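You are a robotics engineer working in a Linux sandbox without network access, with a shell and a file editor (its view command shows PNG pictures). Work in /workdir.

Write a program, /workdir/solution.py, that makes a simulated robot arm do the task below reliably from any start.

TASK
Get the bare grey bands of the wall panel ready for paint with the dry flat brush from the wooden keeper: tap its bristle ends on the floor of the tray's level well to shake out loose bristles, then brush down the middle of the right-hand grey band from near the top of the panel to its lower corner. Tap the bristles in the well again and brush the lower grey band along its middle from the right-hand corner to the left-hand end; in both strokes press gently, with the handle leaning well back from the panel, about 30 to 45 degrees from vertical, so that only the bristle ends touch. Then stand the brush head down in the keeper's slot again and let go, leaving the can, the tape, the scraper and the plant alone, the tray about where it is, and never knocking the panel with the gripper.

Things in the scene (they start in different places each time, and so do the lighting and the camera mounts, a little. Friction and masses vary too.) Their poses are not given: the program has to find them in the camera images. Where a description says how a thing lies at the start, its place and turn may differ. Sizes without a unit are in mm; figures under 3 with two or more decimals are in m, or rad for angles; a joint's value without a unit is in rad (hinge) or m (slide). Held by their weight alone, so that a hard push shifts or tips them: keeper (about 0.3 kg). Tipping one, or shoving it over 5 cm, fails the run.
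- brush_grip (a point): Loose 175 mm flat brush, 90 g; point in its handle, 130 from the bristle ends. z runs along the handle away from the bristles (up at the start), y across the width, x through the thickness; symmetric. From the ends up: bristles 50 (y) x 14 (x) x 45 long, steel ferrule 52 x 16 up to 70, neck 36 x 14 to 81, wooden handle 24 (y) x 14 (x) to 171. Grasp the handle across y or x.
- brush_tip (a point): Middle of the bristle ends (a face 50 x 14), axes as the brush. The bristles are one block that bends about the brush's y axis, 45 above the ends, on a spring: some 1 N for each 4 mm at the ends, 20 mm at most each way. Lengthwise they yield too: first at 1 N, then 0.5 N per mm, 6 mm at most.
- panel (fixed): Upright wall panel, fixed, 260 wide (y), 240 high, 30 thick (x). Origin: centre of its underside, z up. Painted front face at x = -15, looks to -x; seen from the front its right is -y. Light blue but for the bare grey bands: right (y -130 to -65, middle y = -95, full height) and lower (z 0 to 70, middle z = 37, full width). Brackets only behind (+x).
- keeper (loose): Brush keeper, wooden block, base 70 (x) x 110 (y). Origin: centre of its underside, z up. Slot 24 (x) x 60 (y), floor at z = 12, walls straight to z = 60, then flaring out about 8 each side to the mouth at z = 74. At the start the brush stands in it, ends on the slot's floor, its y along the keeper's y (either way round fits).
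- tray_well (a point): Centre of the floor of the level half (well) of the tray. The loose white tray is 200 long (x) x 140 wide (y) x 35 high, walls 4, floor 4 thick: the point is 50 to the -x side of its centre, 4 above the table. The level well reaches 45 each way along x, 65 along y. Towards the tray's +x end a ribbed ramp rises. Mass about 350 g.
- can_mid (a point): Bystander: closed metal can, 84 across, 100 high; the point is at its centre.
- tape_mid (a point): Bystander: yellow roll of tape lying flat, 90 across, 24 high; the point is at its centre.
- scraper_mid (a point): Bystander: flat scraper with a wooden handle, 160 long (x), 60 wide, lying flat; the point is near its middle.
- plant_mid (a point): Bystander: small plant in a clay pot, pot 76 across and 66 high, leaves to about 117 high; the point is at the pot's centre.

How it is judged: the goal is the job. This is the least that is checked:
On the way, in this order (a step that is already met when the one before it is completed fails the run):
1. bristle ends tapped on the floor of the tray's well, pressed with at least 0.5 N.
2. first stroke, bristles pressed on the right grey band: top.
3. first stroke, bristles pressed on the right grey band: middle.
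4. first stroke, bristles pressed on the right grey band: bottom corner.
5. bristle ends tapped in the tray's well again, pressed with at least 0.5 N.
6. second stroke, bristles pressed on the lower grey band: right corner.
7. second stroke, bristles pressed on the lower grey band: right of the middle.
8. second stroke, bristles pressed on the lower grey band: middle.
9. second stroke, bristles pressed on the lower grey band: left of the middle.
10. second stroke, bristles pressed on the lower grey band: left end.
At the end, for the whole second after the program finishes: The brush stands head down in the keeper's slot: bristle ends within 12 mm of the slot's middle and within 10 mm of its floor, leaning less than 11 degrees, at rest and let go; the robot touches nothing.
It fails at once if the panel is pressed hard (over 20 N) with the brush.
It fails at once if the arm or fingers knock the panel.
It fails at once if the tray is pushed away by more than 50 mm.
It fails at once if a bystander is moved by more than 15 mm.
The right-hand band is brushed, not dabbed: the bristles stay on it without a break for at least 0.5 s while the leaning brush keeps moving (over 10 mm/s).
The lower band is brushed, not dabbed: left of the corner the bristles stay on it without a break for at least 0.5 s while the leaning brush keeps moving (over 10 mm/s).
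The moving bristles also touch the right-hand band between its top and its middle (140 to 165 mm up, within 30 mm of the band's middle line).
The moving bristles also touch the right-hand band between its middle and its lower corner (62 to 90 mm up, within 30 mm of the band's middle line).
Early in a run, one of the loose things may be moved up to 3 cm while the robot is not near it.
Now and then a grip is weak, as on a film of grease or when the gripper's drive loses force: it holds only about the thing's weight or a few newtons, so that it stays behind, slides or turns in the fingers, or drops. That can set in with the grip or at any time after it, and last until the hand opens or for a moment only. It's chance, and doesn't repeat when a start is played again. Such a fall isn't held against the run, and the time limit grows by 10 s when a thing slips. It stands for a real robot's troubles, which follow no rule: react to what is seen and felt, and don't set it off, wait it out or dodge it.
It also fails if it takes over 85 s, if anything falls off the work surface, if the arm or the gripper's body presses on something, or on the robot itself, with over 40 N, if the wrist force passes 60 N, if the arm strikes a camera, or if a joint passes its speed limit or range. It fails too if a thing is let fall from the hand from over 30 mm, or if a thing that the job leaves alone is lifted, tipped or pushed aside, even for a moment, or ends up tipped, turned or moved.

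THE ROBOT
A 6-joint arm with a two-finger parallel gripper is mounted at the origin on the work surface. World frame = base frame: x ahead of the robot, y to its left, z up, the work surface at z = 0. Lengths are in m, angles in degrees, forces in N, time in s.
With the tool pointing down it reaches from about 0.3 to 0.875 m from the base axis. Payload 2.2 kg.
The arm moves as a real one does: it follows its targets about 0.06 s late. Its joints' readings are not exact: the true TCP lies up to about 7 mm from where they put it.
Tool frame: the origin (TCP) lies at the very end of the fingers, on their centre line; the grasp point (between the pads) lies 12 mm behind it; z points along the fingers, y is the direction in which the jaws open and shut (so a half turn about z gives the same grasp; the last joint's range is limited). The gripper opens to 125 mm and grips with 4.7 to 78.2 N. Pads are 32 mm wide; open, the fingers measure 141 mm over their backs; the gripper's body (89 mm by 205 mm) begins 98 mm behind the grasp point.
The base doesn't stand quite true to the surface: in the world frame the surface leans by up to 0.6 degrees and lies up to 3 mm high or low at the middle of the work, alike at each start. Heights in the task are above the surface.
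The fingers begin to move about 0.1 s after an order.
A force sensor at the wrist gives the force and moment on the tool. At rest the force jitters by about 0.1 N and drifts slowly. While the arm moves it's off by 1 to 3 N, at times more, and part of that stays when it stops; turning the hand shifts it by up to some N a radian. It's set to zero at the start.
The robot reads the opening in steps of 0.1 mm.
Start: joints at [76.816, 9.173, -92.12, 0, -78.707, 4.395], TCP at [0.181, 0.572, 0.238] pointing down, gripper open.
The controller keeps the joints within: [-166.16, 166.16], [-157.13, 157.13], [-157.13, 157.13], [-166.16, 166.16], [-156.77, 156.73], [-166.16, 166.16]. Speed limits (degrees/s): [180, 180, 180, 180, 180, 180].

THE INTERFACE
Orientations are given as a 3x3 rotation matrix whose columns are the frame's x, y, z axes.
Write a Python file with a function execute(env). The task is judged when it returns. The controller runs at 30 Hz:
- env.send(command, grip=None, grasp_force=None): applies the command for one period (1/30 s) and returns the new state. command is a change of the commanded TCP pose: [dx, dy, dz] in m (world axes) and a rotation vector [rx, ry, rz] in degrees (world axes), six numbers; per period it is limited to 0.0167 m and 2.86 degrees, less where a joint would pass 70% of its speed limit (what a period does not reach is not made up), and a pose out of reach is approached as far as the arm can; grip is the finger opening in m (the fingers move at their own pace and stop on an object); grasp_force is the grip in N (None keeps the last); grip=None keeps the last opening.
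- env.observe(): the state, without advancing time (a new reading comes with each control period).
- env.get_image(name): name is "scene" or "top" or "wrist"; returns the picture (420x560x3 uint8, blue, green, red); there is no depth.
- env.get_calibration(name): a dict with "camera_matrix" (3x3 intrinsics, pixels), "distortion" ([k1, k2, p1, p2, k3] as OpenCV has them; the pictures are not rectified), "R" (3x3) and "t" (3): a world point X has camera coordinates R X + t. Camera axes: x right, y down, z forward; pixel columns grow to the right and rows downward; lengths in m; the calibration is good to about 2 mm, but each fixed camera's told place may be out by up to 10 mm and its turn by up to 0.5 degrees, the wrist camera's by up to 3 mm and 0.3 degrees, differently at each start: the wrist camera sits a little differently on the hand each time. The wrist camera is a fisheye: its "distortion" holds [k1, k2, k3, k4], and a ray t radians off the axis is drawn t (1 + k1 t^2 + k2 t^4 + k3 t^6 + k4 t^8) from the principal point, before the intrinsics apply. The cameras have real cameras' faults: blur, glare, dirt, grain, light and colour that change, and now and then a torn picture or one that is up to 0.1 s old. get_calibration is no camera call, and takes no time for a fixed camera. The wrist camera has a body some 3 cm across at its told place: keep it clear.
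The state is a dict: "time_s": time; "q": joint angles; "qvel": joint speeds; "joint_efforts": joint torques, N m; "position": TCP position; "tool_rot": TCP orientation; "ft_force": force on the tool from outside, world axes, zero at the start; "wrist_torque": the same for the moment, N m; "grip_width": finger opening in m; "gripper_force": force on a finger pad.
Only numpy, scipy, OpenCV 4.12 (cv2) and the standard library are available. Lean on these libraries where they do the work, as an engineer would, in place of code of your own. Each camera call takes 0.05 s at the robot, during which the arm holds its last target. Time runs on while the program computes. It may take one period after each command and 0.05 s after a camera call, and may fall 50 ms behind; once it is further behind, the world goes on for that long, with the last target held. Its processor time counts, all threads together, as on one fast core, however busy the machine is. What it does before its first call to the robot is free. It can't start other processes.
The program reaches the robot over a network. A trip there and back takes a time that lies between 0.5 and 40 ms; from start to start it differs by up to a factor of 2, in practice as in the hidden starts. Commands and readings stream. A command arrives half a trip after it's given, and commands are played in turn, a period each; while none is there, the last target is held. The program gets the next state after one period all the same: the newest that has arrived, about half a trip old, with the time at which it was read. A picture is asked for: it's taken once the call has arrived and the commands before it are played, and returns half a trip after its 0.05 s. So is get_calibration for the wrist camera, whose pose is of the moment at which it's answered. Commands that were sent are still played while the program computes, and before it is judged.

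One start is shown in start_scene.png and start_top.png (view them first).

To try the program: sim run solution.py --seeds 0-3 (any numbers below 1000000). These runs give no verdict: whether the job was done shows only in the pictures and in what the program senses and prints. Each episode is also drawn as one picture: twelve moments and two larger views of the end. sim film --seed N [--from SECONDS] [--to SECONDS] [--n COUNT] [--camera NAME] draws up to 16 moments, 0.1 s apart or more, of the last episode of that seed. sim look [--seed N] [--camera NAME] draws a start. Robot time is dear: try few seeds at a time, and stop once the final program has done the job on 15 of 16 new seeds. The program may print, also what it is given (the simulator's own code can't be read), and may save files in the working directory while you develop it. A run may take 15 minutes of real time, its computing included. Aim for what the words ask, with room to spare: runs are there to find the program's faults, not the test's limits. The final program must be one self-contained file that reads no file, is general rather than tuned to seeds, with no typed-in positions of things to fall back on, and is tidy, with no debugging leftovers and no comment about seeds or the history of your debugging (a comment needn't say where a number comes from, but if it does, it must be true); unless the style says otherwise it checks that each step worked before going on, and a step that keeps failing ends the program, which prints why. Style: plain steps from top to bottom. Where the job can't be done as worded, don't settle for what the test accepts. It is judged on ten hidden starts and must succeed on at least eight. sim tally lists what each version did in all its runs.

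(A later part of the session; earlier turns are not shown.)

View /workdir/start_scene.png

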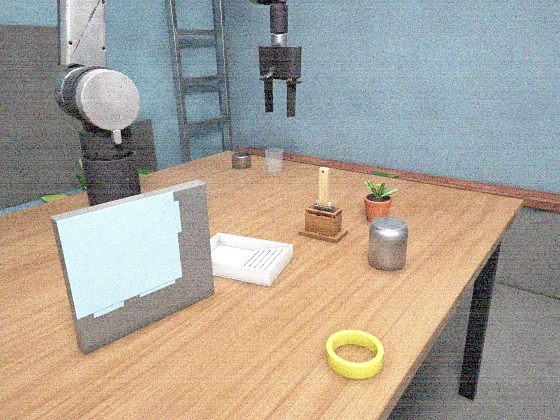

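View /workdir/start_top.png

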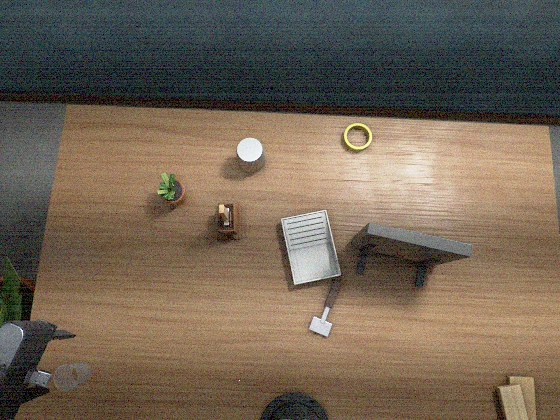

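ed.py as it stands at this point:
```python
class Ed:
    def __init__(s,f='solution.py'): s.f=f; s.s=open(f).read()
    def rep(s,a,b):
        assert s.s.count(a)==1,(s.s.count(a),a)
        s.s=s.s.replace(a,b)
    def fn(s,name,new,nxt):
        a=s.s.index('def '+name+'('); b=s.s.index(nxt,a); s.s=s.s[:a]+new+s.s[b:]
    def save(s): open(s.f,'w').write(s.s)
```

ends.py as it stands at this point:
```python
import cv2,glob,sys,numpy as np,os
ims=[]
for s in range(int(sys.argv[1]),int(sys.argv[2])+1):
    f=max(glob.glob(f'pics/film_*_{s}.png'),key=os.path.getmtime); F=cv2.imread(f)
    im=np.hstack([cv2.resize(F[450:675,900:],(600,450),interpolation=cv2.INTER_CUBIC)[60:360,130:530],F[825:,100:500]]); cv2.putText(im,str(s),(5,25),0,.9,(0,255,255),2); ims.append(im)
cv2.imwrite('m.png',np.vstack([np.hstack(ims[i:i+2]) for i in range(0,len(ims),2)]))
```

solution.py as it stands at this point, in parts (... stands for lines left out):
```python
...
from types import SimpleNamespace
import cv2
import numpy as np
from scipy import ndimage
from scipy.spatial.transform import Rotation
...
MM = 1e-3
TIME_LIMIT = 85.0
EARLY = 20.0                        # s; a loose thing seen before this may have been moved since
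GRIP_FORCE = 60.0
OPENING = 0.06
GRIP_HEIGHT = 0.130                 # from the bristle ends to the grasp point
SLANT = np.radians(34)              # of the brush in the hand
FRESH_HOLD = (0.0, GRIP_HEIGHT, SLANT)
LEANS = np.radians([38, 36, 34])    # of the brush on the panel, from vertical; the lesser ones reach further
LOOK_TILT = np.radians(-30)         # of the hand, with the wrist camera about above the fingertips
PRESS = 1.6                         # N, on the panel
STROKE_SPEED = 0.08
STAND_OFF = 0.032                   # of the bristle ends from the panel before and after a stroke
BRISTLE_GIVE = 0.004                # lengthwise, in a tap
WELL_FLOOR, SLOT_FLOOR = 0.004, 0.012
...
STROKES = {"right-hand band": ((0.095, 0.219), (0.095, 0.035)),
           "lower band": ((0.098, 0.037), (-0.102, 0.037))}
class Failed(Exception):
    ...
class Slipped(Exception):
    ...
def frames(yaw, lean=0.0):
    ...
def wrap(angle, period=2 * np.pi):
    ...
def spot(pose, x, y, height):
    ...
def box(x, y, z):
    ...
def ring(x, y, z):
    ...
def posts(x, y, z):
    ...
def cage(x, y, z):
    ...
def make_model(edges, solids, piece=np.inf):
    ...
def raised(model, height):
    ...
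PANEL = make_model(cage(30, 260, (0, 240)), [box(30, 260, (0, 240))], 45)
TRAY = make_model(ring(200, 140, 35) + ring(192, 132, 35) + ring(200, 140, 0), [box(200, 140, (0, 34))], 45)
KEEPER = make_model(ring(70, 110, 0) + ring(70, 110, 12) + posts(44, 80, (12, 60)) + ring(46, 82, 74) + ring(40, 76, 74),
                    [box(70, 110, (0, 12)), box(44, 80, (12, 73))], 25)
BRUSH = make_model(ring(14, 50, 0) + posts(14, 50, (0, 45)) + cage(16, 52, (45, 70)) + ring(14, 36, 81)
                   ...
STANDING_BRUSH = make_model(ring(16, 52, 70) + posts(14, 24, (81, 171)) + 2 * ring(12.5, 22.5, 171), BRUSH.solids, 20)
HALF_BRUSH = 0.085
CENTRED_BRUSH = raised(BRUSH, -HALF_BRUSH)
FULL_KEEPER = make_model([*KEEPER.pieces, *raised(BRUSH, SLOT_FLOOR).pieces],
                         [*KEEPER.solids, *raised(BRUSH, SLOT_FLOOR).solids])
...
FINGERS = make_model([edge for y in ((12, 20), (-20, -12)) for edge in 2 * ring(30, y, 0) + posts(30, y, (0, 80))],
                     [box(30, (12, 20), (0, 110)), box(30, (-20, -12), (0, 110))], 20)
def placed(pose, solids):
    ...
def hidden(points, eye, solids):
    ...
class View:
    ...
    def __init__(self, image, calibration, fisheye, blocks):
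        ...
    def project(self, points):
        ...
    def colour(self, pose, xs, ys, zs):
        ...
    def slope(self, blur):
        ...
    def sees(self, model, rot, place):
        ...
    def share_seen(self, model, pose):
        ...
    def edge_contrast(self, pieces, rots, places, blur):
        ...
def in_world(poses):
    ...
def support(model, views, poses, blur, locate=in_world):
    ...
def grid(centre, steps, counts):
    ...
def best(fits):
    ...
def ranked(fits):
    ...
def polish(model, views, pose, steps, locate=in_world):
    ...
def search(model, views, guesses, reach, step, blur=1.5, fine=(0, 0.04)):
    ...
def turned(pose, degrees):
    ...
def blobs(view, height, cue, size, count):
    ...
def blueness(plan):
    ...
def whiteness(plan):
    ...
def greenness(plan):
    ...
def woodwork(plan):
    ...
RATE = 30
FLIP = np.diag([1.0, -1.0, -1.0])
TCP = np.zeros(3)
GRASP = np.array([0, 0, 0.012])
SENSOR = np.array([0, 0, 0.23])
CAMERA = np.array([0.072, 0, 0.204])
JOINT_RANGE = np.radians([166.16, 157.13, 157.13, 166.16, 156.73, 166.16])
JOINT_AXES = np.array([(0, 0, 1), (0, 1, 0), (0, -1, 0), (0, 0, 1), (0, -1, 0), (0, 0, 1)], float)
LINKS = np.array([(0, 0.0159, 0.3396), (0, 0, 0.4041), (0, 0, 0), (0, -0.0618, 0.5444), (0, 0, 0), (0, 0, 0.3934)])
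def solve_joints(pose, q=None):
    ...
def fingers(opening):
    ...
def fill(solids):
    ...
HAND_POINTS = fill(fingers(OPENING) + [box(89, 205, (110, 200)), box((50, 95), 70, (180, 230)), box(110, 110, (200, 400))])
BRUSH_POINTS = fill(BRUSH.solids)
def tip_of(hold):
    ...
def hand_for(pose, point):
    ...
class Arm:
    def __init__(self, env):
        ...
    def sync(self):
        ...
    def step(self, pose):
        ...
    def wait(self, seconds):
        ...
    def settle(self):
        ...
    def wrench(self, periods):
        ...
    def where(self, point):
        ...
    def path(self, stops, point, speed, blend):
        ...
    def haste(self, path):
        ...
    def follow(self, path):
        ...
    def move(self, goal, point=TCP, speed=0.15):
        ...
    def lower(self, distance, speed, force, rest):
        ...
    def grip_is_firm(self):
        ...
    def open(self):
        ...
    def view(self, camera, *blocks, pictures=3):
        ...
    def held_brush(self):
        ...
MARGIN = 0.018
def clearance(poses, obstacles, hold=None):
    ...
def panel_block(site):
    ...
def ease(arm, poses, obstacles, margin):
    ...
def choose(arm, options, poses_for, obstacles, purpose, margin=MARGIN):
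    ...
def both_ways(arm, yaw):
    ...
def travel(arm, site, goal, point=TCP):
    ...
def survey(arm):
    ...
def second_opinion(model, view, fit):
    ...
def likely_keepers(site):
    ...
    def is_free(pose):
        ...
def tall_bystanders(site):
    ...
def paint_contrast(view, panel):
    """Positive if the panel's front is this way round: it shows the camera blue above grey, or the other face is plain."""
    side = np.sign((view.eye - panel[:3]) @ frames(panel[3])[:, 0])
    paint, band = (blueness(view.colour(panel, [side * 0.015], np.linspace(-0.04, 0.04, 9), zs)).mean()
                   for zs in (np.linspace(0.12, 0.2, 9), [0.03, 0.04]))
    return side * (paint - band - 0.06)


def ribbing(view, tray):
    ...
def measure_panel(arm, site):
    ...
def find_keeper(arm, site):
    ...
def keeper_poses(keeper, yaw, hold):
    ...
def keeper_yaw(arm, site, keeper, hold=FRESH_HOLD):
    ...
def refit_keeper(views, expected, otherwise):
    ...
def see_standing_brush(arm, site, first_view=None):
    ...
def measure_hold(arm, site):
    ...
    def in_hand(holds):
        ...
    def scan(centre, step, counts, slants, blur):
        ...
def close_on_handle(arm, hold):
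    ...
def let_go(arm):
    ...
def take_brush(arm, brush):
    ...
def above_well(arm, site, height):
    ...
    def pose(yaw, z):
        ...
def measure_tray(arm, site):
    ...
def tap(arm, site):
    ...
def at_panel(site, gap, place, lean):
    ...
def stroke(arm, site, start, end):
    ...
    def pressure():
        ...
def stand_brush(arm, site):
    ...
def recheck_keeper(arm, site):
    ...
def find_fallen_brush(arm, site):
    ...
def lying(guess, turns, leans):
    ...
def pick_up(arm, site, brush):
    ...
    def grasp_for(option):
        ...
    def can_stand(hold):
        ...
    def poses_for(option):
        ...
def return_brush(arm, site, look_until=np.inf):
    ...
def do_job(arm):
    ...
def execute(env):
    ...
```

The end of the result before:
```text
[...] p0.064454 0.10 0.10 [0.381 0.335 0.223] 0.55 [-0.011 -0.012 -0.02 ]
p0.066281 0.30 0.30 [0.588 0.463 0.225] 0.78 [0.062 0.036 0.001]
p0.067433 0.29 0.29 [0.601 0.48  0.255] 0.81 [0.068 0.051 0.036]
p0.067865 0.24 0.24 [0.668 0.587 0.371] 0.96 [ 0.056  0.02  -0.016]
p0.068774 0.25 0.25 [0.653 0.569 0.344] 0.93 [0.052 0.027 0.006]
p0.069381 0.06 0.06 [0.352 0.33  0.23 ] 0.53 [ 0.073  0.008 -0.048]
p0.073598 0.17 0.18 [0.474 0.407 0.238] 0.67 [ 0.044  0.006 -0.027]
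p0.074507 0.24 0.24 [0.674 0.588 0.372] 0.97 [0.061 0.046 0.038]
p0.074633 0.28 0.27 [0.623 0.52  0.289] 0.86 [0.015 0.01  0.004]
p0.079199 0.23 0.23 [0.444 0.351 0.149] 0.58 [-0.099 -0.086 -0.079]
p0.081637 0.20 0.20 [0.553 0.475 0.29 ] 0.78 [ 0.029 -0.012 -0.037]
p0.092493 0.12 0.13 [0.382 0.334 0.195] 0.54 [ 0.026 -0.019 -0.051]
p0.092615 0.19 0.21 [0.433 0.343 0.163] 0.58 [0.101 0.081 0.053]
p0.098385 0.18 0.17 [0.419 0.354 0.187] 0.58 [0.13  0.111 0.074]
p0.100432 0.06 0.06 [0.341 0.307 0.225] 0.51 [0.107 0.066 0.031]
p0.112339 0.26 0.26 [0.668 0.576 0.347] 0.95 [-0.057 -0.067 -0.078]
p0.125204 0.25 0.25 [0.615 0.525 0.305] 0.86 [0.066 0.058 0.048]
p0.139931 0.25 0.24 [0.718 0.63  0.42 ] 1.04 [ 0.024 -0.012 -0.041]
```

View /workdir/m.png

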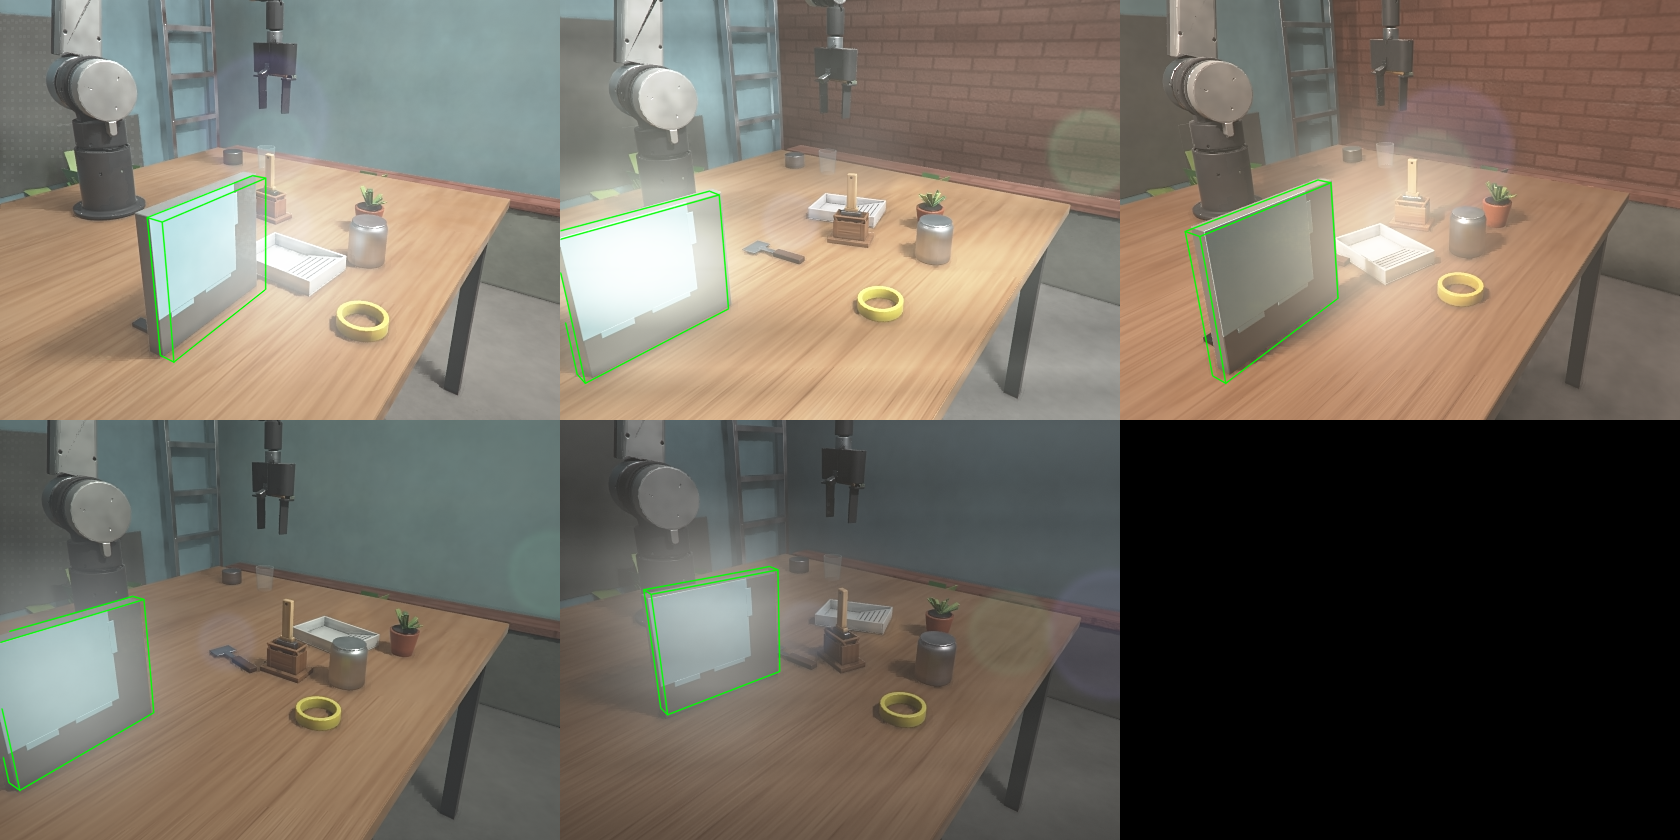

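```bash
cd /workdir && cat > e.py <<'EOF'
from ed import Ed
e=Ed()
e.rep('''it shows the camera blue above grey, or the other face is plain."""''','''it shows light paint above grey, or the other face is plain."""''')
e.rep("paint, band = (blueness(view","paint, band = (whiteness(view")
e.rep("(paint - band - 0.06)","(paint - band - 0.16)")
e.save()
EOF
python3 e.py; sim run solution.py --seeds 400-401 | grep -v -e drawn -e peaks;  sim run solution.py --seeds 600-607 | grep -v -e drawn; sim tally | tail -1; python3 ends.py 600 607
```

View /workdir/m.png

```text
seed 400: ran (48.9 s, 2.46 s of it while the program computed)
  printed:
    Tapped in the well with 2.9 N.
    Brushed at a lean of 38 degrees with 1.5 to 1.9 N.
    Tapped in the well with 2.7 N.
    Brushed at a lean of 38 degrees with 1.4 to 1.8 N.
    Done: the brush stands 2 mm from the slot's middle and leans 0 degrees.
seed 401: ran (46.78 s, 2.77 s of it while the program computed)
  printed:
    The grip is weak: gripping again.
    Tapped in the well with 2.9 N.
    Brushed at a lean of 38 degrees with 1.5 to 1.9 N.
    Tapped in the well with 2.6 N.
    Brushed at a lean of 38 degrees with 1.4 to 1.7 N.
    Done: the brush stands 2 mm from the slot's middle and leans 1 degrees.
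2 run
seed 600: ran (50.48 s, 3.41 s of it while the program computed)
  peaks (forces smoothed over 0.04 s; joint_speed as a share of its limit): {'wrist_N': 4.54, 'joint_speed': 0.65}
  printed:
    Tapped in the well with 2.7 N.
    Brushed at a lean of 38 degrees with 1.5 to 1.9 N.
    Tapped in the well with 2.7 N.
    Brushed at a lean of 38 degrees with 1.4 to 1.7 N.
    Done: the brush stands 7 mm from the slot's middle and leans 0 degrees.
seed 601: ran (48.68 s, 3.08 s of it while the program computed)
  peaks (forces smoothed over 0.04 s; joint_speed as a share of its limit): {'wrist_N': 4.5, 'joint_speed': 0.63}
  printed:
    Tapped in the well with 2.5 N.
    Brushed at a lean of 38 degrees with 1.5 to 1.9 N.
    Tapped in the well with 2.7 N.
    Brushed at a lean of 38 degrees with 1.4 to 1.8 N.
    Done: the brush stands 1 mm from the slot's middle and leans 0 degrees.
seed 602: ran (46.26 s, 3.15 s of it while the program computed)
  peaks (forces smoothed over 0.04 s; joint_speed as a share of its limit): {'wrist_N': 4.33, 'joint_speed': 0.63}
  printed:
    Tapped in the well with 2.7 N.
    Brushed at a lean of 38 degrees with 1.5 to 1.9 N.
    Tapped in the well with 2.6 N.
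    Brushed at a lean of 38 degrees with 1.4 to 1.8 N.
    Done: the brush stands 1 mm from the slot's middle and leans 0 degrees.
seed 603: ran (47.93 s, 3.65 s of it while the program computed)
  peaks (forces smoothed over 0.04 s; joint_speed as a share of its limit): {'wrist_N': 4.44, 'joint_speed': 0.63}
  printed:
    Tapped in the well with 2.5 N.
    Brushed at a lean of 38 degrees with 1.5 to 1.9 N.
    Tapped in the well with 2.5 N.
    Brushed at a lean of 38 degrees with 1.4 to 1.7 N.
    Done: the brush stands 2 mm from the slot's middle and leans 0 degrees.
seed 604: ran (53.67 s, 2.86 s of it while the program computed)
  peaks (forces smoothed over 0.04 s; joint_speed as a share of its limit): {'wrist_N': 4.24, 'joint_speed': 0.62}
  printed:
    Tapped in the well with 2.8 N.
    Brushed at a lean of 38 degrees with 1.5 to 2.0 N.
    Tapped in the well with 2.5 N.
    Brushed at a lean of 38 degrees with 1.4 to 2.0 N.
    Done: the brush stands 6 mm from the slot's middle and leans 2 degrees.
seed 605: ran (67.86 s, 2.62 s of it while the program computed)
  peaks (forces smoothed over 0.04 s; joint_speed as a share of its limit): {'wrist_N': 4.45, 'joint_speed': 0.65}
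  printed:
    Tapped in the well with 2.5 N.
    Starting the right-hand band again: the bristles did not meet the panel where they should.
    The brush has moved in the hand, its ends by 15 mm.
    Tapped in the well with 2.6 N.
    Brushed at a lean of 38 degrees with 1.5 to 1.8 N.
    Tapped in the well with 2.3 N.
    Brushed at a lean of 38 degrees with 1.4 to 1.7 N.
    Done: the brush stands 1 mm from the slot's middle and leans 0 degrees.
seed 606: ran (46.89 s, 2.72 s of it while the program computed)
  peaks (forces smoothed over 0.04 s; joint_speed as a share of its limit): {'wrist_N': 4.29, 'joint_speed': 0.64}
  printed:
    Tapped in the well with 2.6 N.
    Brushed at a lean of 38 degrees with 1.5 to 1.9 N.
    Tapped in the well with 2.6 N.
    Brushed at a lean of 38 degrees with 1.4 to 1.6 N.
    Done: the brush stands 1 mm from the slot's middle and leans 0 degrees.
seed 607: ran (49.58 s, 2.74 s of it while the program computed)
  peaks (forces smoothed over 0.04 s; joint_speed as a share of its limit): {'wrist_N': 5.02, 'joint_speed': 0.64}
  printed:
    Tapped in the well with 3.0 N.
    Brushed at a lean of 36 degrees with 1.4 to 1.9 N.
    Tapped in the well with 2.6 N.
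    Brushed at a lean of 38 degrees with 1.5 to 1.7 N.
    Done: the brush stands 4 mm from the slot's middle and leans 1 degrees.
8 run
version 20, solution.py as it stands: 10 runs, on seeds 400-401,600-607; peak wrist force 5 N, highest fall 0 mm, largest shift of a thing to be left alone 0 mm
```

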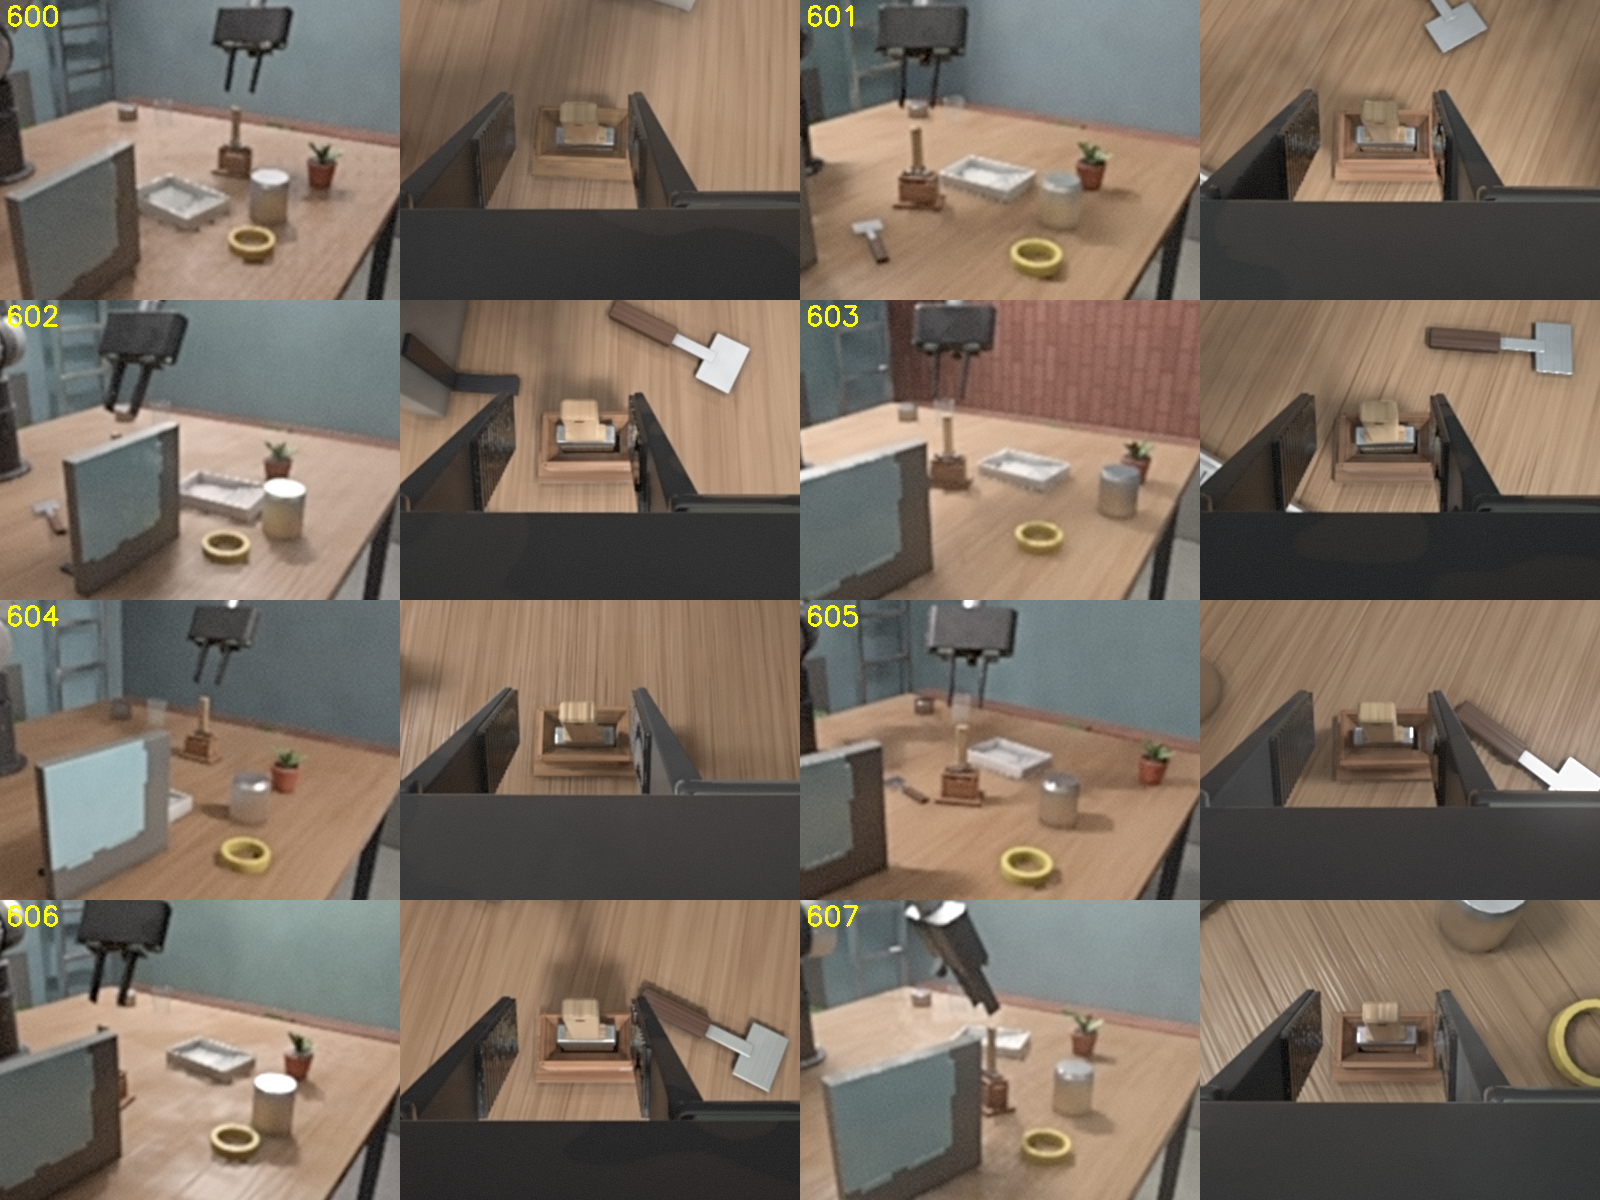

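```bash
cd /workdir && sim run solution.py --seeds 608-615 | grep -v -e drawn; sim tally | tail -1; python3 ends.py 608 615
```

View /workdir/m.png

```text
seed 608: ran (48.28 s, 3.07 s of it while the program computed)
  peaks (forces smoothed over 0.04 s; joint_speed as a share of its limit): {'wrist_N': 4.55, 'joint_speed': 0.64}
  printed:
    Tapped in the well with 2.5 N.
    Brushed at a lean of 38 degrees with 1.5 to 1.8 N.
    Tapped in the well with 2.7 N.
    Brushed at a lean of 38 degrees with 1.5 to 1.8 N.
    Done: the brush stands 4 mm from the slot's middle and leans 1 degrees.
seed 609: ran (48.36 s, 2.89 s of it while the program computed)
  peaks (forces smoothed over 0.04 s; joint_speed as a share of its limit): {'wrist_N': 4.23, 'joint_speed': 0.64}
  printed:
    Tapped in the well with 2.4 N.
    Brushed at a lean of 38 degrees with 1.5 to 1.9 N.
    Tapped in the well with 2.6 N.
    Brushed at a lean of 38 degrees with 1.4 to 1.9 N.
    Done: the brush stands 2 mm from the slot's middle and leans 0 degrees.
seed 610: ran (45.24 s, 2.83 s of it while the program computed)
  peaks (forces smoothed over 0.04 s; joint_speed as a share of its limit): {'wrist_N': 4.39, 'joint_speed': 0.63}
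  printed:
    Tapped in the well with 2.5 N.
    Brushed at a lean of 38 degrees with 1.4 to 1.9 N.
    Tapped in the well with 2.5 N.
    Brushed at a lean of 38 degrees with 1.4 to 1.6 N.
    Done: the brush stands 3 mm from the slot's middle and leans 0 degrees.
seed 611: ran (48.29 s, 3.17 s of it while the program computed)
  peaks (forces smoothed over 0.04 s; joint_speed as a share of its limit): {'wrist_N': 4.38, 'joint_speed': 0.65}
  printed:
    Tapped in the well with 2.8 N.
    Brushed at a lean of 38 degrees with 1.5 to 1.9 N.
    Tapped in the well with 2.7 N.
    Brushed at a lean of 38 degrees with 1.3 to 1.8 N.
    Done: the brush stands 1 mm from the slot's middle and leans 0 degrees.
seed 612: ran (48.3 s, 2.91 s of it while the program computed)
  peaks (forces smoothed over 0.04 s; joint_speed as a share of its limit): {'wrist_N': 4.26, 'joint_speed': 0.61}
  printed:
    Tapped in the well with 2.8 N.
    Brushed at a lean of 38 degrees with 1.5 to 1.9 N.
    Tapped in the well with 2.6 N.
    Brushed at a lean of 38 degrees with 1.4 to 1.8 N.
    Done: the brush stands 1 mm from the slot's middle and leans 0 degrees.
seed 613: ran (48.91 s, 3.22 s of it while the program computed)
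  peaks (forces smoothed over 0.04 s; joint_speed as a share of its limit): {'wrist_N': 4.32, 'joint_speed': 0.63}
  printed:
    Tapped in the well with 2.5 N.
    Brushed at a lean of 38 degrees with 1.5 to 1.9 N.
    Tapped in the well with 2.5 N.
    Brushed at a lean of 38 degrees with 1.4 to 1.7 N.
    Done: the brush stands 1 mm from the slot's middle and leans 1 degrees.
seed 614: ran (51.76 s, 3.16 s of it while the program computed)
  peaks (forces smoothed over 0.04 s; joint_speed as a share of its limit): {'wrist_N': 4.07, 'joint_speed': 0.62}
  printed:
    Tapped in the well with 2.8 N.
    Brushed at a lean of 38 degrees with 1.4 to 1.9 N.
    Tapped in the well with 2.6 N.
    Brushed at a lean of 38 degrees with 1.4 to 1.8 N.
    Done: the brush stands 5 mm from the slot's middle and leans 1 degrees.
seed 615: ran (48.95 s, 2.78 s of it while the program computed)
  peaks (forces smoothed over 0.04 s; joint_speed as a share of its limit): {'wrist_N': 4.15, 'joint_speed': 0.61}
  printed:
    Tapped in the well with 2.4 N.
    Brushed at a lean of 38 degrees with 1.4 to 1.9 N.
    Tapped in the well with 2.7 N.
    Brushed at a lean of 38 degrees with 1.4 to 1.8 N.
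    Done: the brush stands 2 mm from the slot's middle and leans 0 degrees.
8 run
version 20, solution.py as it stands: 18 runs, on seeds 400-401,600-615; peak wrist force 5 N, highest fall 0 mm, largest shift of a thing to be left alone 0 mm
```

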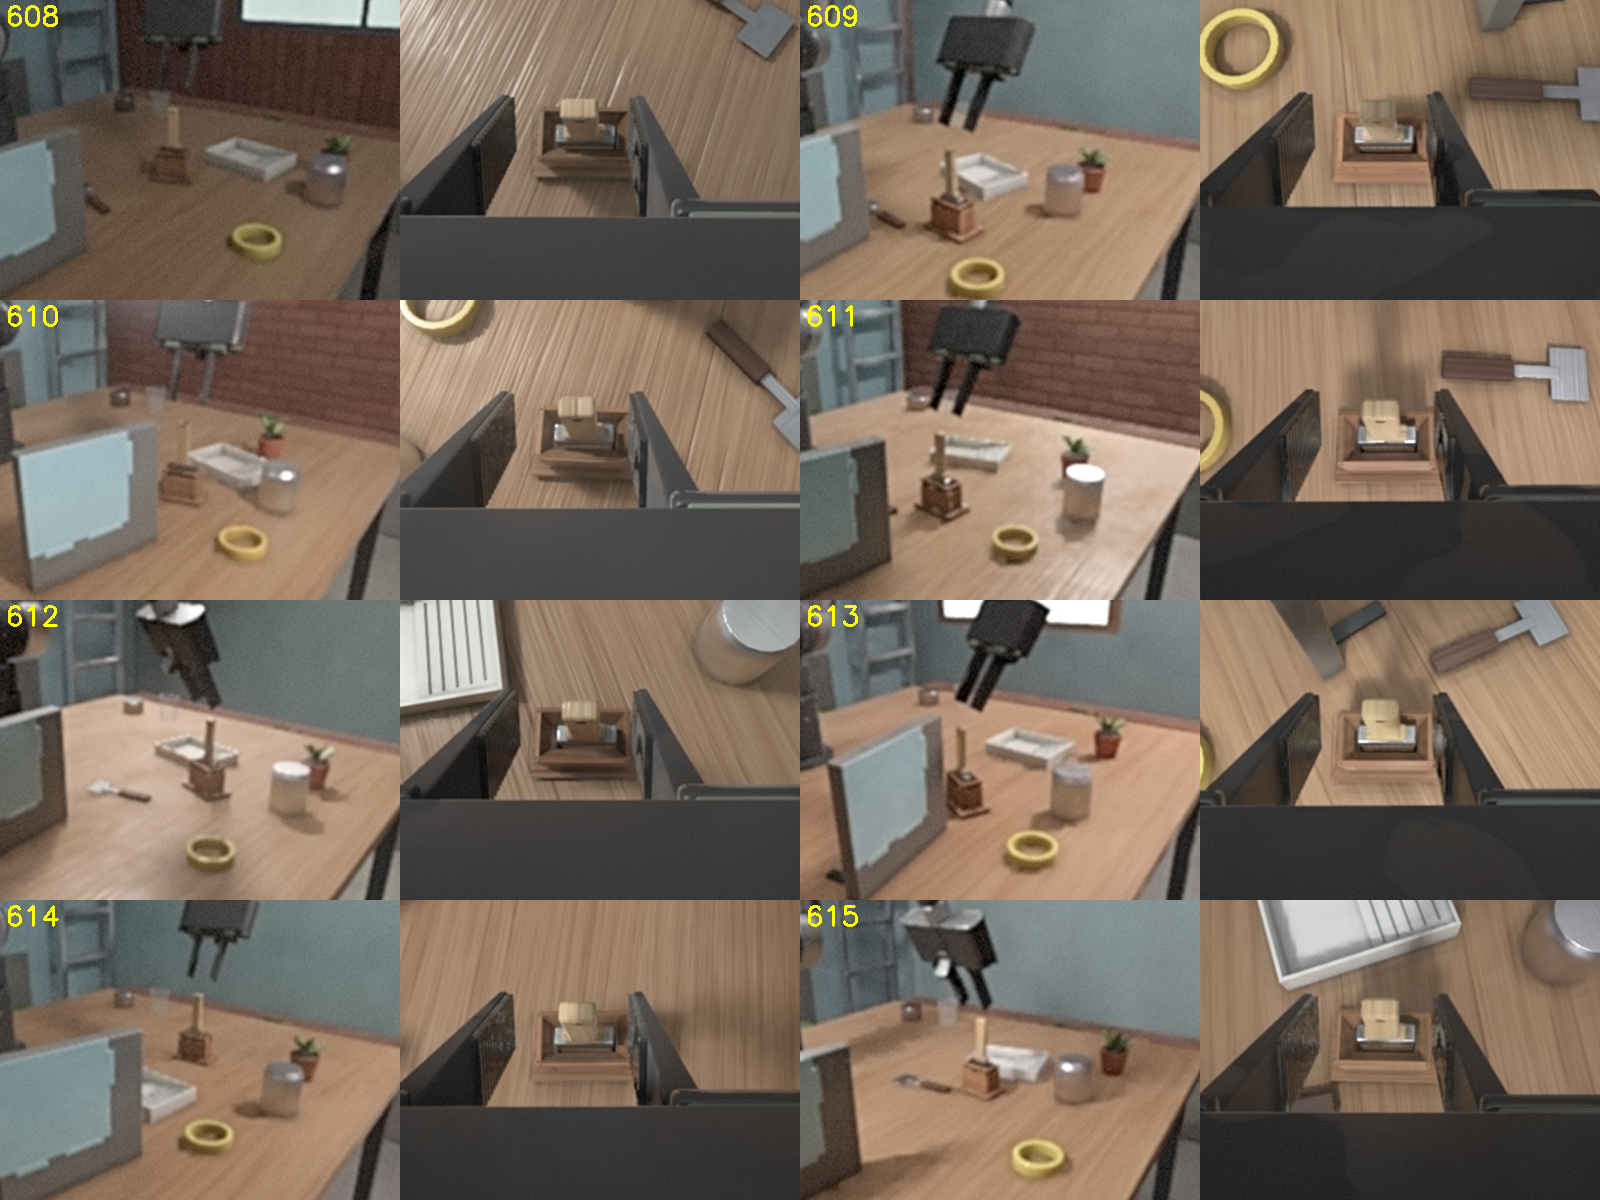

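```bash
cd /workdir && grep -n -i -E "seed|debug|pickle|open\(['\"]|TODO" solution.py; grep -n "^import\|^from" solution.py; wc -l solution.py; python3 - <<'EOF'
import ast,re
s=open('solution.py').read()
for n in ast.walk(ast.parse(s)):
    if isinstance(n,(ast.FunctionDef,ast.ClassDef)) and len(re.findall(r'\b'+n.name+r'\b',s))<2: print('used once:',n.name)
for c in re.findall(r'^([A-Z_]+) =',s,re.M):
    if len(re.findall(r'\b'+c+r'\b',s))<2: print('unused:',c)
EOF
```

```text
10:from types import SimpleNamespace
12:import cv2
13:import numpy as np
14:from scipy import ndimage
15:from scipy.spatial.transform import Rotation
1000 solution.py
used once: execute
```

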